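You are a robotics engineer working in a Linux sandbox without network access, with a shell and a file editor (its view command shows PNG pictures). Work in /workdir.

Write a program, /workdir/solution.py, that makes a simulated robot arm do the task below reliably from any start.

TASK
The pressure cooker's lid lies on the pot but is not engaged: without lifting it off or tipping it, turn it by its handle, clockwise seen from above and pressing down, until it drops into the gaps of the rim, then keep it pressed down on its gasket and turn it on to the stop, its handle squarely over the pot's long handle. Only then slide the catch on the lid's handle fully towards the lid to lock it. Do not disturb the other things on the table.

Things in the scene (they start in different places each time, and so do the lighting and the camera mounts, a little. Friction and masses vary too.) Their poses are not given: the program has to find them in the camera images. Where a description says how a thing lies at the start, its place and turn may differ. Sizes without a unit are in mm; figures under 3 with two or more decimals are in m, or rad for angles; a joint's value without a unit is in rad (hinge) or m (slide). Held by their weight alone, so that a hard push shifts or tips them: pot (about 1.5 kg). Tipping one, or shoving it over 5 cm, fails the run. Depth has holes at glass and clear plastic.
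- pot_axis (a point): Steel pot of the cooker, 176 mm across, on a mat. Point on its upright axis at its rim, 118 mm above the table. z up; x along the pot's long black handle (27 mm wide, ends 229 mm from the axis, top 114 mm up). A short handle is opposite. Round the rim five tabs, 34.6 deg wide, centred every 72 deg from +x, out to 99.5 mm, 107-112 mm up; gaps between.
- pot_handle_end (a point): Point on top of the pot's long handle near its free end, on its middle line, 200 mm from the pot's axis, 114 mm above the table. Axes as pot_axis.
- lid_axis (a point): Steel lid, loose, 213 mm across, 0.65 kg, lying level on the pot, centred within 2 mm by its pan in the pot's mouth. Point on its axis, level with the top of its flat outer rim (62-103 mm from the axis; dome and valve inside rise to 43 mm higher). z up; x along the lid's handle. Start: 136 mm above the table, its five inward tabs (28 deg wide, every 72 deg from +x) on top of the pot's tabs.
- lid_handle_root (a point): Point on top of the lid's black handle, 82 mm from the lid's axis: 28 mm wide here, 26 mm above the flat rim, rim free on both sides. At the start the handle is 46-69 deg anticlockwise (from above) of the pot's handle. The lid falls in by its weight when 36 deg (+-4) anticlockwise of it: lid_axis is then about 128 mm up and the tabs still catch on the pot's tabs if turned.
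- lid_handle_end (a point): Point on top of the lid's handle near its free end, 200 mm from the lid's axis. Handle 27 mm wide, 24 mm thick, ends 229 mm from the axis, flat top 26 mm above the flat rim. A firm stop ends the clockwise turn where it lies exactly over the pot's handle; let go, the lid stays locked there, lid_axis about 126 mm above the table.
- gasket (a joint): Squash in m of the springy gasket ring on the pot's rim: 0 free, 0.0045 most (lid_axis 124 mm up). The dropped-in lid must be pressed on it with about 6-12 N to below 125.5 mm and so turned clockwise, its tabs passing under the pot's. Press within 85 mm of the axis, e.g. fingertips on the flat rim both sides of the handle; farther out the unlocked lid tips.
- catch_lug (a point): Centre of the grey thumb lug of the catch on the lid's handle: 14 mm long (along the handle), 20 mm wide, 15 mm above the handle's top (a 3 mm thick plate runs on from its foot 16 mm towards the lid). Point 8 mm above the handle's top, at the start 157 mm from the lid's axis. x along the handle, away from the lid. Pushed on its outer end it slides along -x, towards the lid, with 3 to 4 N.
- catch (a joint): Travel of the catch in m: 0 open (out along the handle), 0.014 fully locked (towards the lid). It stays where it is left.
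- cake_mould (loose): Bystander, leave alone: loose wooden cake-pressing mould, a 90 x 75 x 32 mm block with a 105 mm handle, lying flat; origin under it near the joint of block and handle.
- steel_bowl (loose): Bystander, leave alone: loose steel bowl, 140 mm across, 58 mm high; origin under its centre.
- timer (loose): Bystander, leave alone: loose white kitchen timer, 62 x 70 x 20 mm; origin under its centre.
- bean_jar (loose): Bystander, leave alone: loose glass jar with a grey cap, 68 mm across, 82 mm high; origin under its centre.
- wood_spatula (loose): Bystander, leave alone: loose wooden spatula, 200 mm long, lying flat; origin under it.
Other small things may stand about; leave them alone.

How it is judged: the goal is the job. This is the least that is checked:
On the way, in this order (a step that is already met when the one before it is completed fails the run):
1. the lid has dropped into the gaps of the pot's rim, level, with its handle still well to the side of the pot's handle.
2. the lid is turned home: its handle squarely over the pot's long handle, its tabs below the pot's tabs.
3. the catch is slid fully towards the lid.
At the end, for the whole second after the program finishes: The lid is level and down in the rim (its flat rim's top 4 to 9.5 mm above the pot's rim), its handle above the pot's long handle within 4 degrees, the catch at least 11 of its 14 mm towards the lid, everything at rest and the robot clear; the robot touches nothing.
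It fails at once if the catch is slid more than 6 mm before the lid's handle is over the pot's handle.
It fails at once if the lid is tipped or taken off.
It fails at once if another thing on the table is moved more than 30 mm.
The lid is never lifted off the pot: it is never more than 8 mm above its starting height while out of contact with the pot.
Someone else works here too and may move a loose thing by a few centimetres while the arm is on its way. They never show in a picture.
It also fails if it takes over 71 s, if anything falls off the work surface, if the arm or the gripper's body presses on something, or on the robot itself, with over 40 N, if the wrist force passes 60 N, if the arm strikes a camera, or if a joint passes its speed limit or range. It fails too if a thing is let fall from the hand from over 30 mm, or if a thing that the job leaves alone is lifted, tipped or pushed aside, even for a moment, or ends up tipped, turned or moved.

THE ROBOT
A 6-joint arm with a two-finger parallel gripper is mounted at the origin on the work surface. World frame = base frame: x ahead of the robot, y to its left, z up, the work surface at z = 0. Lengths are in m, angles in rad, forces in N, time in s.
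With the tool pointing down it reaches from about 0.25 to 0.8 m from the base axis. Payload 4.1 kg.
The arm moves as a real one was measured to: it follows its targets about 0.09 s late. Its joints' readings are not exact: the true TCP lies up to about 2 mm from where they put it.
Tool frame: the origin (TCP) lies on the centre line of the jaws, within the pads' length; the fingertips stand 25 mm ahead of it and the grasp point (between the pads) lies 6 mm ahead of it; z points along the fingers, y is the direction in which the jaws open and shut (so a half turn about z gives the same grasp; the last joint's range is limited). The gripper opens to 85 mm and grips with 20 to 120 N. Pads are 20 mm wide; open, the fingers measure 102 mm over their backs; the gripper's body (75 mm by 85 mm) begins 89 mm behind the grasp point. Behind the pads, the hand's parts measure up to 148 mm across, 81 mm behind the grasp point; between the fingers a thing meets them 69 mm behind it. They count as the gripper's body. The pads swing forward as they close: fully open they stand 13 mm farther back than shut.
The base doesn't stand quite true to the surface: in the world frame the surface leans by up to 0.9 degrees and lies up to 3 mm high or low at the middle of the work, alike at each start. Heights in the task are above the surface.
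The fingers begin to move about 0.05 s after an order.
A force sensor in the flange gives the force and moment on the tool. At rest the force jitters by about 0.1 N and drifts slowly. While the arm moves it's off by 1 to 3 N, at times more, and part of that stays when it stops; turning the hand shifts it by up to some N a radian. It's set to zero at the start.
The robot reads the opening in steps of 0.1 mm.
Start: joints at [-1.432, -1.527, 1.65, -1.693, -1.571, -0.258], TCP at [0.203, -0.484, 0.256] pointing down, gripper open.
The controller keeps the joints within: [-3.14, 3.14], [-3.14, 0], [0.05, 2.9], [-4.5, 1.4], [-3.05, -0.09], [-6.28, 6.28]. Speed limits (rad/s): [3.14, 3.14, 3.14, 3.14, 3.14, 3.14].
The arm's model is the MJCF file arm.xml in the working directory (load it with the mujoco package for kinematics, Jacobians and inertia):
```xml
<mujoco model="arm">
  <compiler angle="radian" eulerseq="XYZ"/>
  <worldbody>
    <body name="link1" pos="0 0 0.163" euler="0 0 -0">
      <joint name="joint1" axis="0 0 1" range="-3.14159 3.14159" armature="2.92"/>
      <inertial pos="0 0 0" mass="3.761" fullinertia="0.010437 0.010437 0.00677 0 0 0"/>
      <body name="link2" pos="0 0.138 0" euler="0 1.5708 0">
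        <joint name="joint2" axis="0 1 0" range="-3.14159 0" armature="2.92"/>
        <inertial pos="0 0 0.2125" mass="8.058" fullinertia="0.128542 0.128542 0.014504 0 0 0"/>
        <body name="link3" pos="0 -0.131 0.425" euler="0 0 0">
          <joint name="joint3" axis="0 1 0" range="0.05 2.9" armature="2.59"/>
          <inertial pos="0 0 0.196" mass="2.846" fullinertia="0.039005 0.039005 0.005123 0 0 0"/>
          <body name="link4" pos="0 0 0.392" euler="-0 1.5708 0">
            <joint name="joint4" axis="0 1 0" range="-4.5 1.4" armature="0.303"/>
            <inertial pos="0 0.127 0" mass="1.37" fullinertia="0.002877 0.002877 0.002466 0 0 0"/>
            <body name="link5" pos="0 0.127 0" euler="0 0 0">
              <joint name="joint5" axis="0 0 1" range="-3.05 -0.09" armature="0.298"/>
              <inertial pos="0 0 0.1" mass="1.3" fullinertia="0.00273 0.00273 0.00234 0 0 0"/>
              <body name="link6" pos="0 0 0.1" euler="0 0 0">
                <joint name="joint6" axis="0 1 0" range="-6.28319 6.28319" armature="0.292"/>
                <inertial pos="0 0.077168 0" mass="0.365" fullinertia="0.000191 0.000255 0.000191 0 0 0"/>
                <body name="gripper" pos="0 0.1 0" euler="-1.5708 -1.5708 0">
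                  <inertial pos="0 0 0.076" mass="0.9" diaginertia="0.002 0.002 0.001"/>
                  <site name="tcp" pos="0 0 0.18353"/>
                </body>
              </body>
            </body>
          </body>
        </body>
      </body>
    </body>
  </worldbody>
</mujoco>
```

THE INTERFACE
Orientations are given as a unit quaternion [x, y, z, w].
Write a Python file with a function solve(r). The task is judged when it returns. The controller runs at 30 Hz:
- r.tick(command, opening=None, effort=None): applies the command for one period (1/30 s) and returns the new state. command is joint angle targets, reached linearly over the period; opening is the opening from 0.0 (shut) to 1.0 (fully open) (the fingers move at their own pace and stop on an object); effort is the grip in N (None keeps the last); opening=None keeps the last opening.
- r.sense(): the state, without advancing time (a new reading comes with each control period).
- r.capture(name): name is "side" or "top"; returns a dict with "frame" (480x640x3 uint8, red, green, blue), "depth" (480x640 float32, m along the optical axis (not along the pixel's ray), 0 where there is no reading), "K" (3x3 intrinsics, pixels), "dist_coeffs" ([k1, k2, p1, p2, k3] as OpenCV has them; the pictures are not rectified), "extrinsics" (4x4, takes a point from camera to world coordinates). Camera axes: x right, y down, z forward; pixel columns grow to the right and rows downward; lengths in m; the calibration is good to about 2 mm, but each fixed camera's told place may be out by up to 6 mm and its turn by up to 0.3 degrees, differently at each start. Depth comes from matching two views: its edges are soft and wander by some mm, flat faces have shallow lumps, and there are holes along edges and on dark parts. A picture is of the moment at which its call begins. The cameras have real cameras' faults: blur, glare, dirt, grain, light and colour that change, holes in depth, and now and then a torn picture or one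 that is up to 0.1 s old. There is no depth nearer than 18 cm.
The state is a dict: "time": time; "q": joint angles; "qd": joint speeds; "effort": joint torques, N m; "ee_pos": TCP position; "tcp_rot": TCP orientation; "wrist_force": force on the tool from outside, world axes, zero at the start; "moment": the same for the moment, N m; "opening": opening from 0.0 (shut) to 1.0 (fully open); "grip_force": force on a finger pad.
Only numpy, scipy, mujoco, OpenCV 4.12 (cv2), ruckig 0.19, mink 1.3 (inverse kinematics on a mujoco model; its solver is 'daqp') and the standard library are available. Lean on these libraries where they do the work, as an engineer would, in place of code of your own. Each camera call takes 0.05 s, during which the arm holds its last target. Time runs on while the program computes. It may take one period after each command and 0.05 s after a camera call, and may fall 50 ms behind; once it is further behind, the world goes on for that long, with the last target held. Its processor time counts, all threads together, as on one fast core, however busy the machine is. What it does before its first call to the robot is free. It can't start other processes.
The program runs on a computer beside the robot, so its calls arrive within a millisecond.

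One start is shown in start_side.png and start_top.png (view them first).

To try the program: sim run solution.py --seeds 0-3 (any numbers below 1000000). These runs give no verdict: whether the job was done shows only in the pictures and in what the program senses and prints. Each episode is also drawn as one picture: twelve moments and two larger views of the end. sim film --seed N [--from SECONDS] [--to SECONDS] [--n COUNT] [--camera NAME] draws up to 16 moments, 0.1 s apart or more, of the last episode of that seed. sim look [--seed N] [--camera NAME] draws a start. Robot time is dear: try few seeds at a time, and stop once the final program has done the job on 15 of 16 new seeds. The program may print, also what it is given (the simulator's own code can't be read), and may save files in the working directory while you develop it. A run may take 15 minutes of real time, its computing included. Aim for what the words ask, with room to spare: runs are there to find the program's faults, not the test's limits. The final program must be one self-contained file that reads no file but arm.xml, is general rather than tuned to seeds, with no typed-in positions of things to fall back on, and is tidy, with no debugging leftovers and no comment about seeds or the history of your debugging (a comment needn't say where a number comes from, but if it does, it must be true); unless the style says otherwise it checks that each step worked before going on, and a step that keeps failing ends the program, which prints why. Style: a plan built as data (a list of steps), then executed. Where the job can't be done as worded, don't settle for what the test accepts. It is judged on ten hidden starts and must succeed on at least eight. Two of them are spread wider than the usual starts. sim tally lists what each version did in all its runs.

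```bash
cd /workdir; ls -la; sim --help; nproc; python3 -V
```

View /workdir/start_side.png

View /workdir/start_top.png

```text
total 952
drwxr-xr-x  3 agent agent   4096 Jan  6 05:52 .
drwxr-xr-x 23 root  root    4096 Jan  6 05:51 ..
-rw-r--r--  1 agent agent   1909 Jan  1  1970 arm.xml
drwxr-xr-x  2 agent agent   4096 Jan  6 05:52 pics
-rw-r--r--  1 agent agent 507838 Jan  1  1970 start_side.png
-rw-r--r--  1 agent agent 450097 Jan  1  1970 start_top.png
usage: sim [-h] {run,look,film,tally} ...

positional arguments:
  {run,look,film,tally}

options:
  -h, --help            show this help message and exit
4
Python 3.13.15
```

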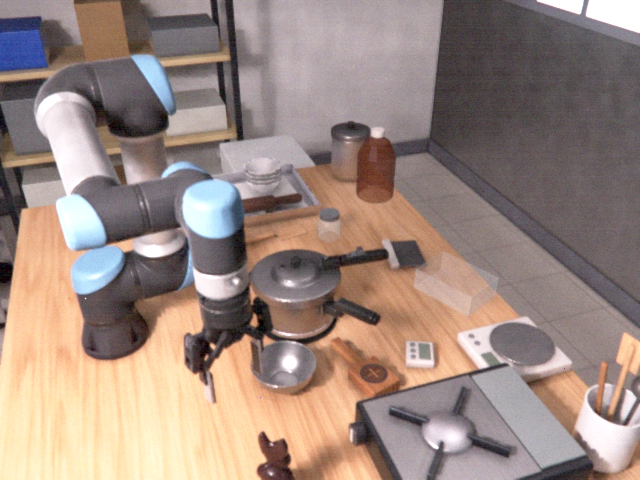

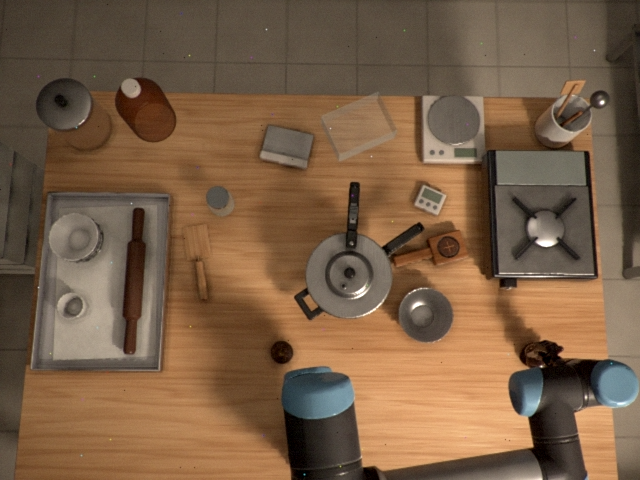

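```bash
cd /workdir; sim run --help; sim look --help; sim film --help; sim tally; ls pics; python3 -c "import matplotlib; print(matplotlib.__version__)"; pip list 2>/dev/null
mkdir -p data
cat > grab.py <<'E'
import numpy as np, pickle, time, os, glob
def solve(r):
    out=[]
    for i in range(4):
        for n in ("top","side"):
            out.append((n,r.capture(n)))
    s=r.sense()
    k=len(glob.glob('/workdir/data/g*.pkl'))
    print(k,s)
    for n,c in out[:2]: print(n,c['K'],c['dist_coeffs'],c['extrinsics'])
    pickle.dump(out,open(f'/workdir/data/g{k}_{int(time.time()*1000)%100000}.pkl','wb'))
E
time sim run grab.py --seeds 0-1
```

```text
usage: sim run [-h] [--seeds SEEDS] [--film] program

positional arguments:
  program

options:
  -h, --help     show this help message and exit
  --seeds SEEDS
  --film
usage: sim look [-h] [--seed SEED] [--camera CAMERA]

options:
  -h, --help       show this help message and exit
  --seed SEED
  --camera CAMERA
usage: sim film [-h] [--seed SEED] [--from START] [--to STOP] [--n N]
                [--camera CAMERA]

options:
  -h, --help       show this help message and exit
  --seed SEED
  --from START
  --to STOP
  --n N
  --camera CAMERA
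no runs yet
seed 0: ran (1.7 s)
  peaks (forces smoothed over 0.04 s; joint_speed as a share of its limit): {'wrist_N': 0.02, 'joint_speed': 0.0}
  printed:
    1 {'time': 0.4, 'q': array([-1.432104, -1.527096,  1.649604, -1.6932  , -1.5708  , -0.258096]), 'qd': array([-1.57280619e-03,  3.08341777e-04,  2.68527113e-05,  5.51671664e-04,
            7.20442441e-04, -5.77504947e-05]), 'effort': array([ 4.01163690e-01, -2.49985781e+01, -2.29721088e+01, -2.47514485e+00,
            2.91855771e-02, -8.71426036e-03]), 'ee_pos': array([ 0.20288689, -0.48419996,  0.25615472]), 'tcp_rot': array([ 8.32603804e-01, -5.53869031e-01, -3.59924244e-05, -3.78013033e-05]), 'wrist_force': array([0.08953962, 0.12926184, 0.11600877]), 'moment': array([ 0.00226067, -0.00275119, -0.00029481]), 'grip_force': 0.0, 'opening': 0.9997306791569086}
    top [[612.4          0.         319.5       ]
     [  0.         612.4        236.96666667]
     [  0.           0.           1.        ]] [0.0297 0.     0.     0.     0.    ] [[-0.00725884 -0.9863442   0.16453701  0.27298558]
     [-0.99995957  0.0062864  -0.00643014 -0.00440263]
     [ 0.00530798 -0.16457703 -0.98634995  1.61750615]
     [ 0.          0.          0.          1.        ]]
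    side [[610.    0.  319.6]
     [  0.  610.  251.1]
     [  0.    0.    1. ]] [0.0198 0.     0.     0.     0.    ] [[ 0.94552597 -0.18313729  0.26914936  0.12578744]
     [-0.32552252 -0.52179595  0.78852018 -1.18055944]
     [-0.0039664  -0.83318048 -0.55298694  0.93684049]
     [ 0.          0.          0.          1.        ]]
seed 1: ran (1.7 s)
  peaks (forces smoothed over 0.04 s; joint_speed as a share of its limit): {'wrist_N': 0.02, 'joint_speed': 0.0}
  printed:
    0 {'time': 0.4, 'q': array([-1.432104, -1.527096,  1.649604, -1.6932  , -1.5708  , -0.258096]), 'qd': array([-0.00016782, -0.000873  , -0.00016587, -0.00031332,  0.0003294 ,
            0.00044611]), 'effort': array([ 4.07172088e-01, -2.48994943e+01, -2.28971736e+01, -2.50494775e+00,
           -5.79665494e-02, -1.11818247e-02]), 'ee_pos': array([ 0.20288689, -0.48419996,  0.25615472]), 'tcp_rot': array([ 8.32603804e-01, -5.53869031e-01, -3.59924244e-05, -3.78013033e-05]), 'wrist_force': array([ 0.22972263,  0.05458359, -0.06188096]), 'moment': array([-0.00152078, -0.00046399, -0.00133911]), 'grip_force': 0.0, 'opening': 0.9997306791569086}
    top [[612.4          0.         319.5       ]
     [  0.         612.4        236.96666667]
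     [  0.           0.           1.        ]] [0.0297 0.     0.     0.     0.    ] [[-1.98957910e-02 -9.85146009e-01  1.70562303e-01  2.55765703e-01]
     [-9.99801680e-01  1.97526260e-02 -2.53646079e-03  6.26368585e-03]
     [-8.70269167e-04 -1.70578942e-01 -9.85343629e-01  1.63875334e+00]
     [ 0.00000000e+00  0.00000000e+00  0.00000000e+00  1.00000000e+00]]
    side [[610.    0.  319.6]
     [  0.  610.  251.1]
     [  0.    0.    1. ]] [0.0198 0.     0.     0.     0.    ] [[ 0.93811645 -0.22046157  0.26708468  0.12554878]
     [-0.34462563 -0.51807431  0.78283598 -1.16616675]
     [-0.03421554 -0.82643554 -0.56199074  0.95119972]
     [ 0.          0.          0.          1.        ]]
2 run
Traceback (most recent call last):
  File "<string>", line 1, in <module>
    import matplotlib; print(matplotlib.__version__)
    ^^^^^^^^^^^^^^^^^
ModuleNotFoundError: No module named 'matplotlib'

real	0m32.634s
user	0m0.127s
sys	0m0.032s
```

```bash
cd /workdir; ls data pics; cat > view.py <<'E'
import numpy as np, pickle, cv2, glob, sys
def cloud(c):
    h,w=c['depth'].shape
    u,v=np.meshgrid(np.arange(w,dtype=np.float32),np.arange(h,dtype=np.float32))
    n=cv2.undistortPoints(np.stack([u,v],-1).reshape(-1,1,2),c['K'],np.array(c['dist_coeffs'])).reshape(h,w,2)
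    p=np.dstack([n,np.ones((h,w))])*c['depth'][...,None]
    T=np.array(c['extrinsics']); return p@T[:3,:3].T+T[:3,3]
if __name__=='__main__':
  f=sys.argv[1]
  d=pickle.load(open(f,'rb'))
  rows=[]
  for i,(x0,y0) in ((0,(250,160)),(1,(220,190))):
    c=d[i][1]; P=cloud(c)
    z=cv2.applyColorMap(np.clip(P[...,2]/0.19*255,0,255).astype(np.uint8),cv2.COLORMAP_TURBO); z[c['depth']==0]=0
    cr=lambda a: cv2.resize(a[y0:y0+180,x0:x0+200],None,fx=4,fy=4,interpolation=cv2.INTER_NEAREST)
    rows.append(np.hstack([cr(c['frame'][...,::-1]),cr(z)]))
  cv2.imwrite('v.png',np.vstack(rows))
E
python3 view.py data/g1_*.pkl
```

View /workdir/v.png

```text
data:
g0_82713.pkl
g1_82991.pkl

pics:
```

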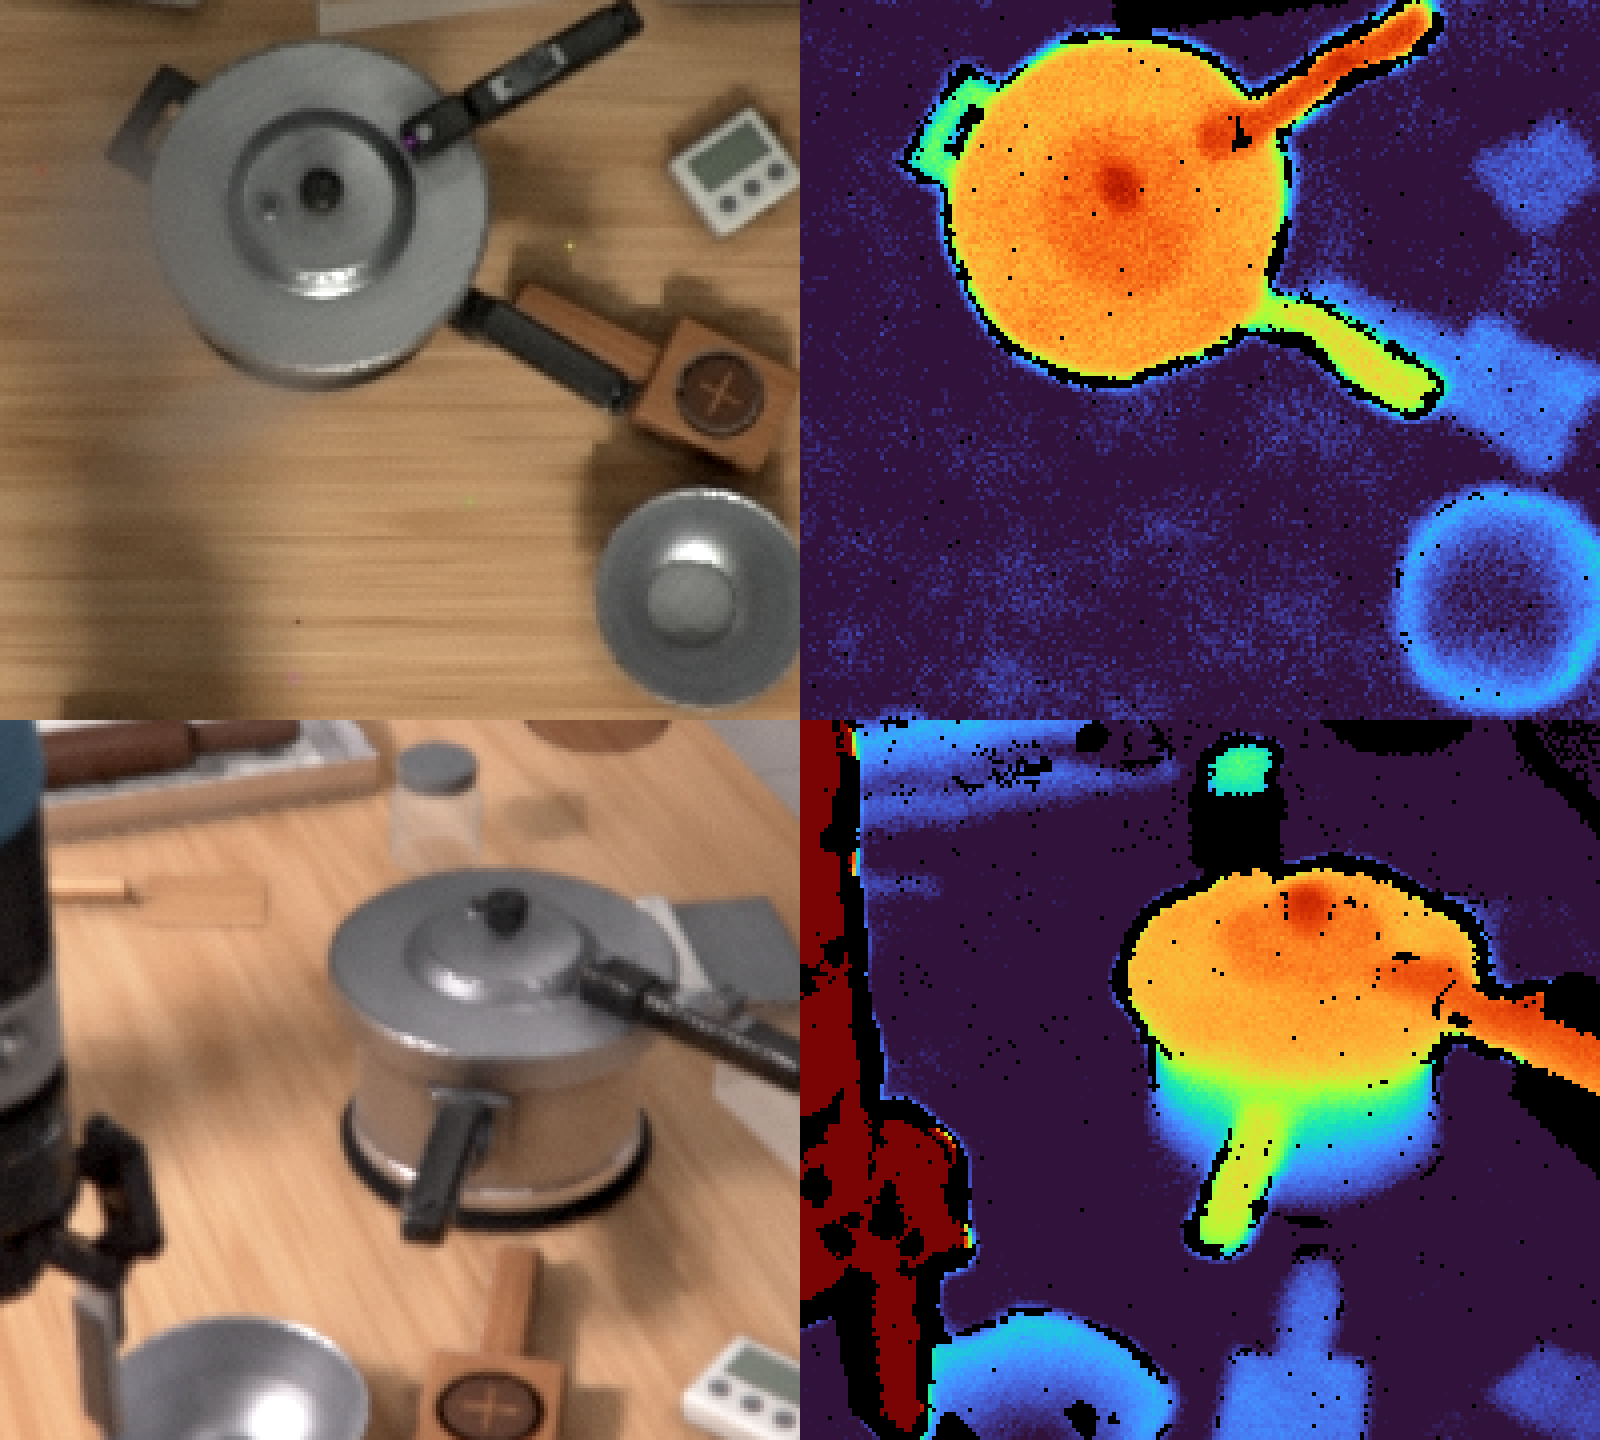

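```bash
cd /workdir; mv data/g1_* data/s0.pkl; mv data/g0_* data/s1.pkl; cat > grab.py <<'E'
import numpy as np, pickle
def solve(r):
    out=[]
    for i in range(3):
        for n in ("top","side"):
            out.append((n,r.capture(n)))
    k=int(abs(out[0][1]['extrinsics'][0][3])*1e8)%1000000
    print('TAG',k)
    pickle.dump(out,open(f'/workdir/data/t{k}.pkl','wb'))
E
sim run grab.py --seeds 2-13 > o.txt; python3 - <<'E'
import re,os,pickle,cv2,numpy as np
for s,k in re.findall(r'seed (\d+):.*?TAG (\d+)',open('o.txt').read(),re.S): os.rename(f'data/t{k}.pkl',f'data/s{s}.pkl')
im=[pickle.load(open(f'data/s{s}.pkl','rb'))[0][1]['frame'][70:450,110:560,::-1] for s in range(2,14)]
cv2.imwrite('v.png',np.vstack([np.hstack(im[i:i+4]) for i in (0,4,8)]))
E
tail -5 o.txt; ls pics
```

View /workdir/v.png

```text
seed 13: ran (1.6 s)
  peaks (forces smoothed over 0.04 s; joint_speed as a share of its limit): {'wrist_N': 0.02, 'joint_speed': 0.0}
  printed:
    TAG 13978
12 run
```

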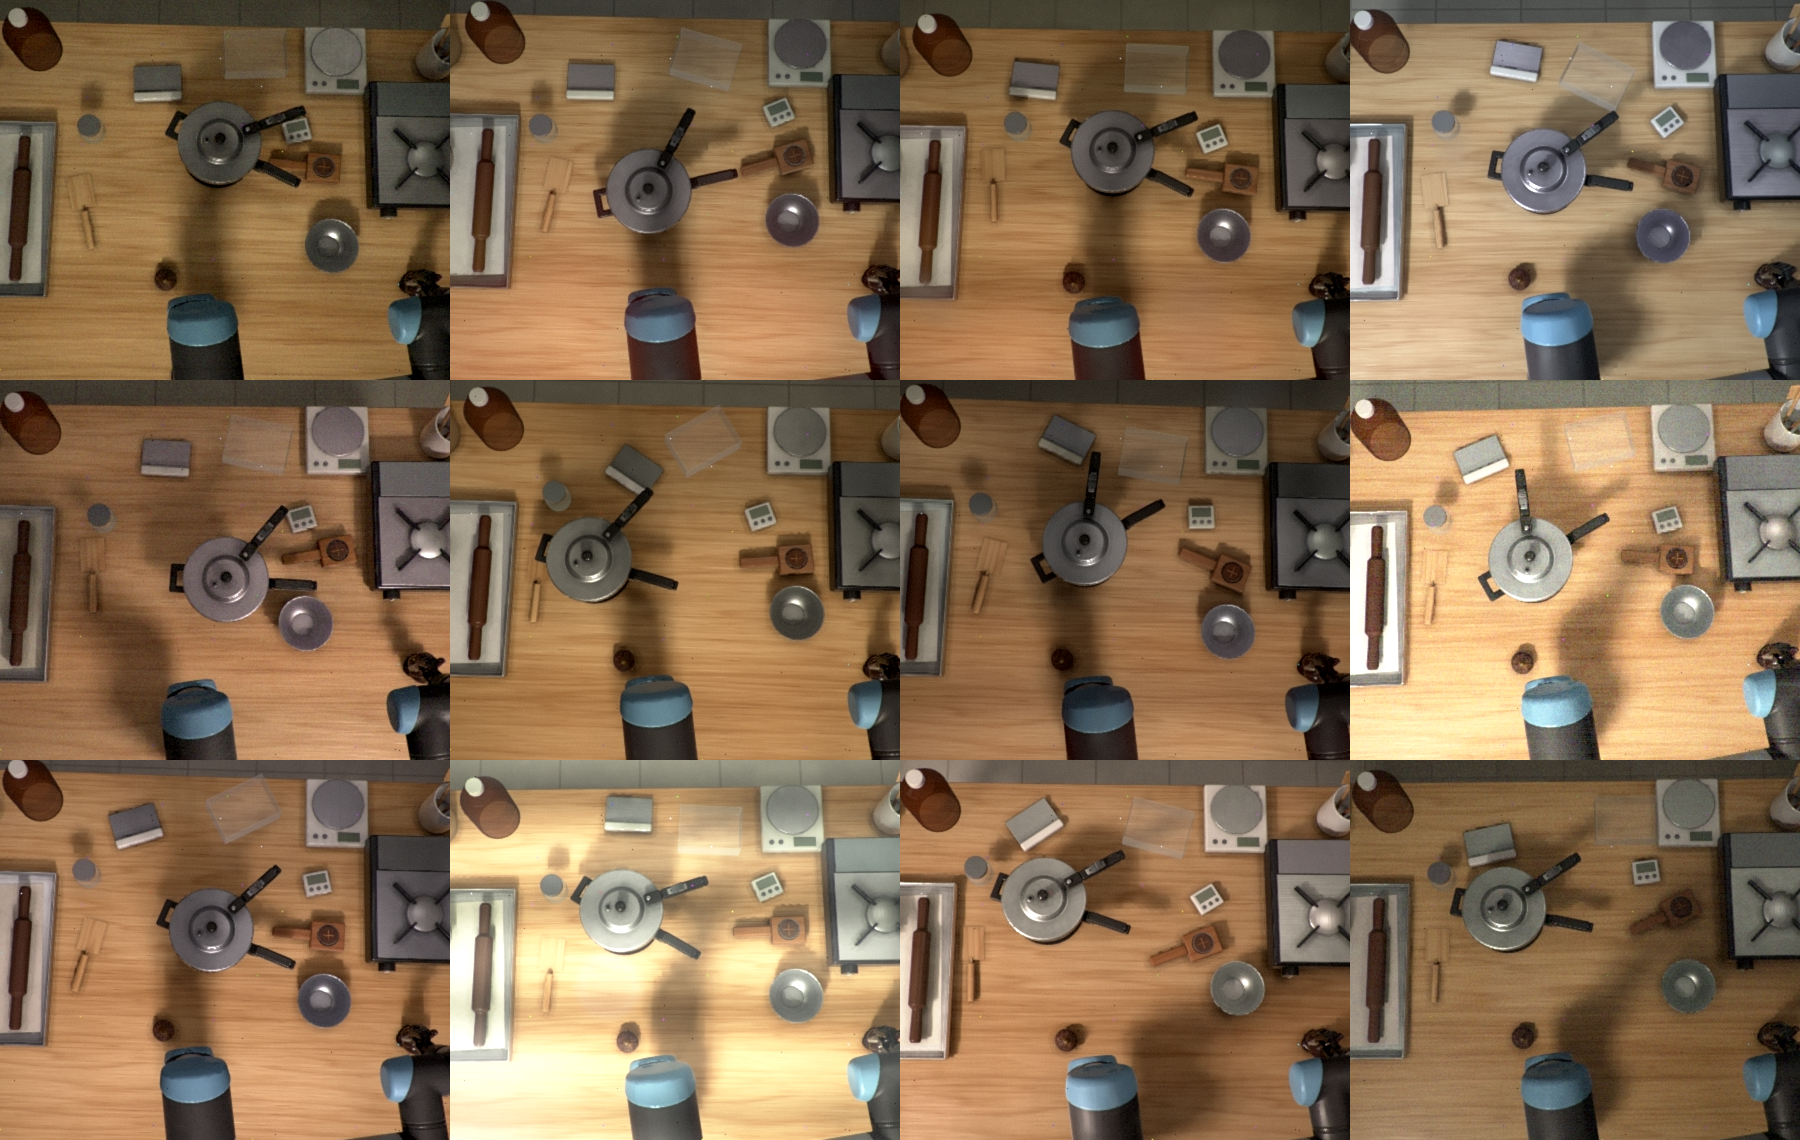

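```bash
cd /workdir; cat > percep.py <<'E'
import numpy as np, cv2
from scipy.ndimage import map_coordinates, gaussian_filter1d
LID_R=0.1065; LID_Z=0.136; HANDLE_RISE=0.026; POT_HANDLE_Z=0.114; HANDLE_W=0.027
class Failed(Exception): pass
def unit(a):
    return np.stack([np.cos(a), np.sin(a)], -1)
def wrap(a):
    return (a + np.pi) % (2 * np.pi) - np.pi

class View:
    """A few pictures from one camera, merged by their median."""
    def __init__(self, shots):
        self.K = np.asarray(shots[0]["K"], float)
        self.dist = np.asarray(shots[0]["dist_coeffs"], float)
        self.pose = np.asarray(shots[0]["extrinsics"], float)
        def median(a, b, c):
            return np.maximum(np.minimum(a, b), np.minimum(np.maximum(a, b), c))
        self.rgb = median(*(s["frame"] for s in shots)).astype(np.float32)
        self.depth = median(*(s["depth"] for s in shots))
        v, u = np.nonzero(self.depth)
        rays = cv2.undistortPoints(np.stack([u, v], -1).astype(np.float32)[:, None], self.K, self.dist)[:, 0]
        local = np.c_[rays, np.ones(len(rays))] * self.depth[v, u, None]
        self.points = local @ self.pose[:3, :3].T + self.pose[:3, 3]
        self.table = self.fit_table()
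        self.heights = self.points[:, 2] - self.table_z(self.points[:, :2])
    def fit_table(self):
        p = self.points[::11]
        A = np.c_[p[:, :2], np.ones(len(p))]
        plane = np.zeros(3)
        for band in (0.025, 0.012, 0.008, 0.006, 0.006):
            near = np.abs(p[:, 2] - A @ plane) < band
            plane = np.linalg.lstsq(A[near], p[near, 2], rcond=None)[0]
        return plane
    def table_z(self, xy):
        return xy @ self.table[:2] + self.table[2]
    def colour(self, xy, height):
        world = np.concatenate([xy, (self.table_z(xy) + height)[..., None]], -1)
        local = (world - self.pose[:3, 3]) @ self.pose[:3, :3]
        uv = cv2.projectPoints(local.reshape(-1, 3), np.zeros(3), np.zeros(3), self.K, self.dist)[0]
        return cv2.remap(self.rgb, uv.reshape(xy.shape).astype(np.float32), None, cv2.INTER_LINEAR)

def find_lid(view):
    cell=0.004; corner=np.array([0.1,-0.6]); shape=(210,300)
    high=view.points[(view.heights>0.115)&(view.heights<0.185),:2]
    ij=((high-corner)/cell).astype(int)
    ij=ij[((ij>=0)&(ij<shape)).all(1)]
    grid=np.zeros(shape,np.float32); grid[ij[:,0],ij[:,1]]=1
    k=np.arange(-34,35)*cell; rad=np.hypot(*np.meshgrid(k,k))
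    disc=rad<LID_R-0.004; ring=(rad>LID_R+0.004)&(rad<0.135)
    kernel=(disc/disc.sum()-ring/ring.sum()).astype(np.float32)
    score=cv2.filter2D(grid,-1,kernel,borderType=cv2.BORDER_CONSTANT)
    best=np.unravel_index(score.argmax(),shape)
    centre=corner+(np.array(best)+0.5)*cell
    c0=centre.copy()
    angles=np.radians(np.arange(0,360,3.)); d=unit(angles)
    radii=LID_R+np.arange(-0.010,0.0101,0.0005)
    for _ in range(2):
        img=view.colour(centre+d[:,None]*radii[:,None],LID_Z-0.002)
        img=cv2.GaussianBlur(img,(0,0),1.5,sigmaY=0.8)
        edge=radii[np.linalg.norm(np.gradient(img,axis=1),axis=2).argmax(1)]
        A=np.c_[d,np.ones(len(d))]; fit=np.array([0,0,LID_R])
        for s in (0.006,0.003,0.002,0.001,0.001):
            w=1/(1+((edge-A@fit)/s)**2)
            fit=np.linalg.lstsq(A*w[:,None],edge*w,rcond=None)[0]
        centre=centre+fit[:2]
    return centre,dict(score=score.max(),R=fit[2],inl=np.mean(abs(edge-A@fit)<0.0015),d=(centre-c0)*1e3)

def find_handle(view,centre,height):
    rel=view.points[:,:2]-centre; rad=np.hypot(*rel.T)
    on=(rad>0.135)&(rad<0.225)&(np.abs(view.heights-height)<0.018)
    bearing=np.arctan2(rel[on,1],rel[on,0])
    votes=gaussian_filter1d(np.histogram(bearing,360,(-np.pi,np.pi))[0].astype(float),3,mode='wrap')
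    coarse=np.radians(votes.argmax()-179.5)
    angles=coarse+np.radians(np.arange(-5,5.01,0.1))
    along=np.arange(0.125,0.22,0.003)
    def line(offset):
        xy=centre+unit(angles)[:,None]*along[:,None]+offset*unit(angles+np.pi/2)[:,None]
        return np.log(view.colour(xy,height-0.003).sum(2)+30).mean(1)
    contrast=sum(line(s*(HANDLE_W/2+0.0025))-line(s*(HANDLE_W/2-0.0025)) for s in(-1,1))
    return angles[contrast.argmax()],dict(votes=votes.max(),contrast=contrast.max(),d=np.degrees(angles[contrast.argmax()]-coarse))
E
cat > tp.py <<'E'
from percep import *
import pickle,time
ims=[]
f=lambda d:{k:np.round(v,4).tolist() for k,v in d.items()}
for s in range(14):
    d=pickle.load(open(f'data/s{s}.pkl','rb'))
    t=time.process_time()
    v=View([c for n,c in d if n=='top'][:3]); c,i=find_lid(v); a,ia=find_handle(v,c,.162); b,ib=find_handle(v,c,.114)
    t=time.process_time()-t
    rad=np.hypot(*(v.points[:,:2]-c).T)
    v2=View([c for n,c in d if n=='side'][:3])
    print(s,round(t,2),c.round(4),np.degrees([a,b,a-b]).round(1),'tab',v.table.round(4),v2.table.round(4),'rim',np.median(v.heights[(rad>.07)&(rad<.095)]).round(4),'\n   ',f(i),f(ia),f(ib))
    g=np.arange(-.25,.25,.00125); xy=c+np.stack(np.meshgrid(g,-g),-1)
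    im=np.clip(v.colour(xy,.134)*1.3,0,255).astype(np.uint8)[...,::-1].copy()
    cv2.circle(im,(200,200),85,(0,255,0),1)
    for an,h in((a,.159),(b,.111)):
        for sg in(-1,1):
            p=[c+unit(an)*r+sg*.0135*unit(an+np.pi/2) for r in(.11,.229)]
            cam=v.pose[:3,3]; p=[cam[:2]+(q-cam[:2])*(cam[2]-.134)/(cam[2]-h) for q in p]
            p=[(int(16*(200+(q-c)[0]/.00125)),int(16*(200-(q-c)[1]/.00125))) for q in p]
            cv2.line(im,p[0],p[1],(0,0,255),1,cv2.LINE_AA,4)
    ims.append(im)
ims+= [ims[0]*0]*2
cv2.imwrite('v.png',np.vstack([np.hstack(ims[i:i+4]) for i in (0,4,8,12)]))
E
python3 tp.py
```

View /workdir/v.png

```text
0 0.71 [ 0.5851 -0.0381] [ -59.3 -121.7   62.4] tab [-0.0138 -0.0022  0.0055] [-0.0164  0.0008  0.0042] rim 0.1366 
    {'score': 0.953000009059906, 'R': 0.1043, 'inl': 0.5417, 'd': [-4.9052, -0.0871]} {'votes': 27.9536, 'contrast': 1.9381999969482422, 'd': 0.2} {'votes': 35.2492, 'contrast': 1.5800000429153442, 'd': -0.2}
1 0.47 [0.4637 0.1816] [  7.8 -47.8  55.6] tab [-0.0147  0.002   0.0048] [-0.0143 -0.0042  0.006 ] rim 0.1358 
    {'score': 0.9502999782562256, 'R': 0.1052, 'inl': 0.6333, 'd': [1.6844, -0.3994]} {'votes': 28.7894, 'contrast': 1.392799973487854, 'd': -0.7} {'votes': 25.8244, 'contrast': 1.4187999963760376, 'd': 0.7}
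2 0.47 [ 0.5866 -0.0348] [ -67.8 -115.3   47.5] tab [-0.0093 -0.0033  0.01  ] [-0.008  -0.0007  0.0049] rim 0.1357 
    {'score': 0.949999988079071, 'R': 0.1054, 'inl': 0.6583, 'd': [-3.4329, -0.8432]} {'votes': 27.7398, 'contrast': 2.204200029373169, 'd': -0.3} {'votes': 26.4287, 'contrast': 1.5504000186920166, 'd': 0.2}
3 0.48 [0.4414 0.0352] [-26.4 -76.6  50.2] tab [-0.0144 -0.0065  0.013 ] [-0.0098 -0.0049 -0.0059] rim 0.1351 
    {'score': 0.9422000050544739, 'R': 0.1047, 'inl': 0.6917, 'd': [-0.579, 1.2287]} {'votes': 25.7032, 'contrast': 1.8640999794006348, 'd': 0.1} {'votes': 27.7611, 'contrast': 1.8686000108718872, 'd': 0.9}
4 0.44 [ 0.5615 -0.0025] [ -66.3 -116.7   50.4] tab [-0.015  -0.0036 -0.0017] [-0.0151 -0.0001  0.0112] rim 0.1354 
    {'score': 0.9523000121116638, 'R': 0.1059, 'inl': 0.5583, 'd': [-4.4667, -0.5365]} {'votes': 24.1398, 'contrast': 1.9377000331878662, 'd': 0.2} {'votes': 27.5831, 'contrast': 1.7447999715805054, 'd': -0.2}
5 0.39 [0.5014 0.0311] [-53.  -99.9  46.9] tab [-0.0138 -0.0025  0.012 ] [-0.0119  0.0004  0.0077] rim 0.135 
    {'score': 0.9430000185966492, 'R': 0.1049, 'inl': 0.5333, 'd': [-4.6296, 1.1256]} {'votes': 30.6383, 'contrast': 1.1511000394821167, 'd': 0.5} {'votes': 26.2897, 'contrast': 1.6414999961853027, 'd': 0.6}
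6 0.36 [ 0.444 -0.057] [-39.1 -92.4  53.3] tab [-0.0124 -0.0083  0.0087] [-0.0081 -0.0042  0.0035] rim 0.1353 
    {'score': 0.9520999789237976, 'R': 0.1045, 'inl': 0.625, 'd': [-1.9887, 0.9792]} {'votes': 23.6992, 'contrast': 1.878100037574768, 'd': 0.4} {'votes': 31.6024, 'contrast': 1.2884999513626099, 'd': 0.1}
7 0.62 [0.4821 0.1837] [ -40.1 -104.6   64.5] tab [-0.0091 -0.0043  0.0037] [-0.0133 -0.0031  0.0062] rim 0.135 
    {'score': 0.949999988079071, 'R': 0.1047, 'inl': 0.6167, 'd': [-3.9078, -2.2855]} {'votes': 31.3487, 'contrast': 2.0697999000549316, 'd': 0.4} {'votes': 29.4872, 'contrast': 1.9495999813079834, 'd': -0.1}
8 0.7 [0.5274 0.0419] [ -5.5 -60.   54.5] tab [-0.0139 -0.0031  0.0108] [-0.014  -0.004   0.0004] rim 0.1356 
    {'score': 0.9578999876976013, 'R': 0.1044, 'inl': 0.7333, 'd': [-2.5698, -0.1177]} {'votes': 27.56, 'contrast': 1.8495999574661255, 'd': -0.0} {'votes': 22.6328, 'contrast': 2.3213000297546387, 'd': 0.5}
9 0.71 [0.5007 0.0662] [  6.  -60.8  66.8] tab [-0.0126 -0.0036  0.0031] [-0.0147  0.0028  0.0037] rim 0.1353 
    {'score': 0.9613000154495239, 'R': 0.1056, 'inl': 0.6083, 'd': [-1.2779, 0.1743]} {'votes': 25.0383, 'contrast': 1.2436000108718872, 'd': -0.5} {'votes': 28.3788, 'contrast': 1.3652000427246094, 'd': 0.7}
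10 0.74 [ 0.4934 -0.0187] [ -46.4 -111.4   65. ] tab [-0.0142  0.0003  0.0041] [-0.0154  0.0026  0.0136] rim 0.1363 
    {'score': 0.9592999815940857, 'R': 0.1044, 'inl': 0.4417, 'd': [-0.5529, -0.6876]} {'votes': 28.8504, 'contrast': 1.8946000337600708, 'd': -0.9} {'votes': 29.2083, 'contrast': 1.7344000339508057, 'd': 0.1}
11 0.73 [0.5587 0.1049] [ -71.5 -120.4   48.9] tab [-0.0168 -0.0038  0.0055] [-0.0124 -0.0006  0.0086] rim 0.1366 
    {'score': 0.9570000171661377, 'R': 0.1051, 'inl': 0.625, 'd': [-3.2548, -1.1212]} {'votes': 31.9785, 'contrast': 0.9258999824523926, 'd': -0.0} {'votes': 27.0256, 'contrast': 1.0460000038146973, 'd': 0.1}
12 0.63 [0.5919 0.1564] [ -60.6 -109.3   48.7] tab [-0.0102  0.     -0.001 ] [-0.0121 -0.0022  0.0065] rim 0.1357 
    {'score': 0.9506000280380249, 'R': 0.1052, 'inl': 0.7167, 'd': [-2.0599, -1.6427]} {'votes': 28.6004, 'contrast': 1.051900029182434, 'd': -0.1} {'votes': 30.3461, 'contrast': 1.4393999576568604, 'd': -0.8}
13 0.6 [0.5682 0.1387] [ -56.4 -102.6   46.2] tab [-0.0093 -0.0029  0.0052] [-0.0176 -0.0034  0.0134] rim 0.1354 
    {'score': 0.9567999839782715, 'R': 0.1048, 'inl': 0.725, 'd': [-1.8054, 0.6585]} {'votes': 27.7504, 'contrast': 1.254699945449829, 'd': 0.1} {'votes': 28.3397, 'contrast': 1.652400016784668, 'd': -0.1}
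```

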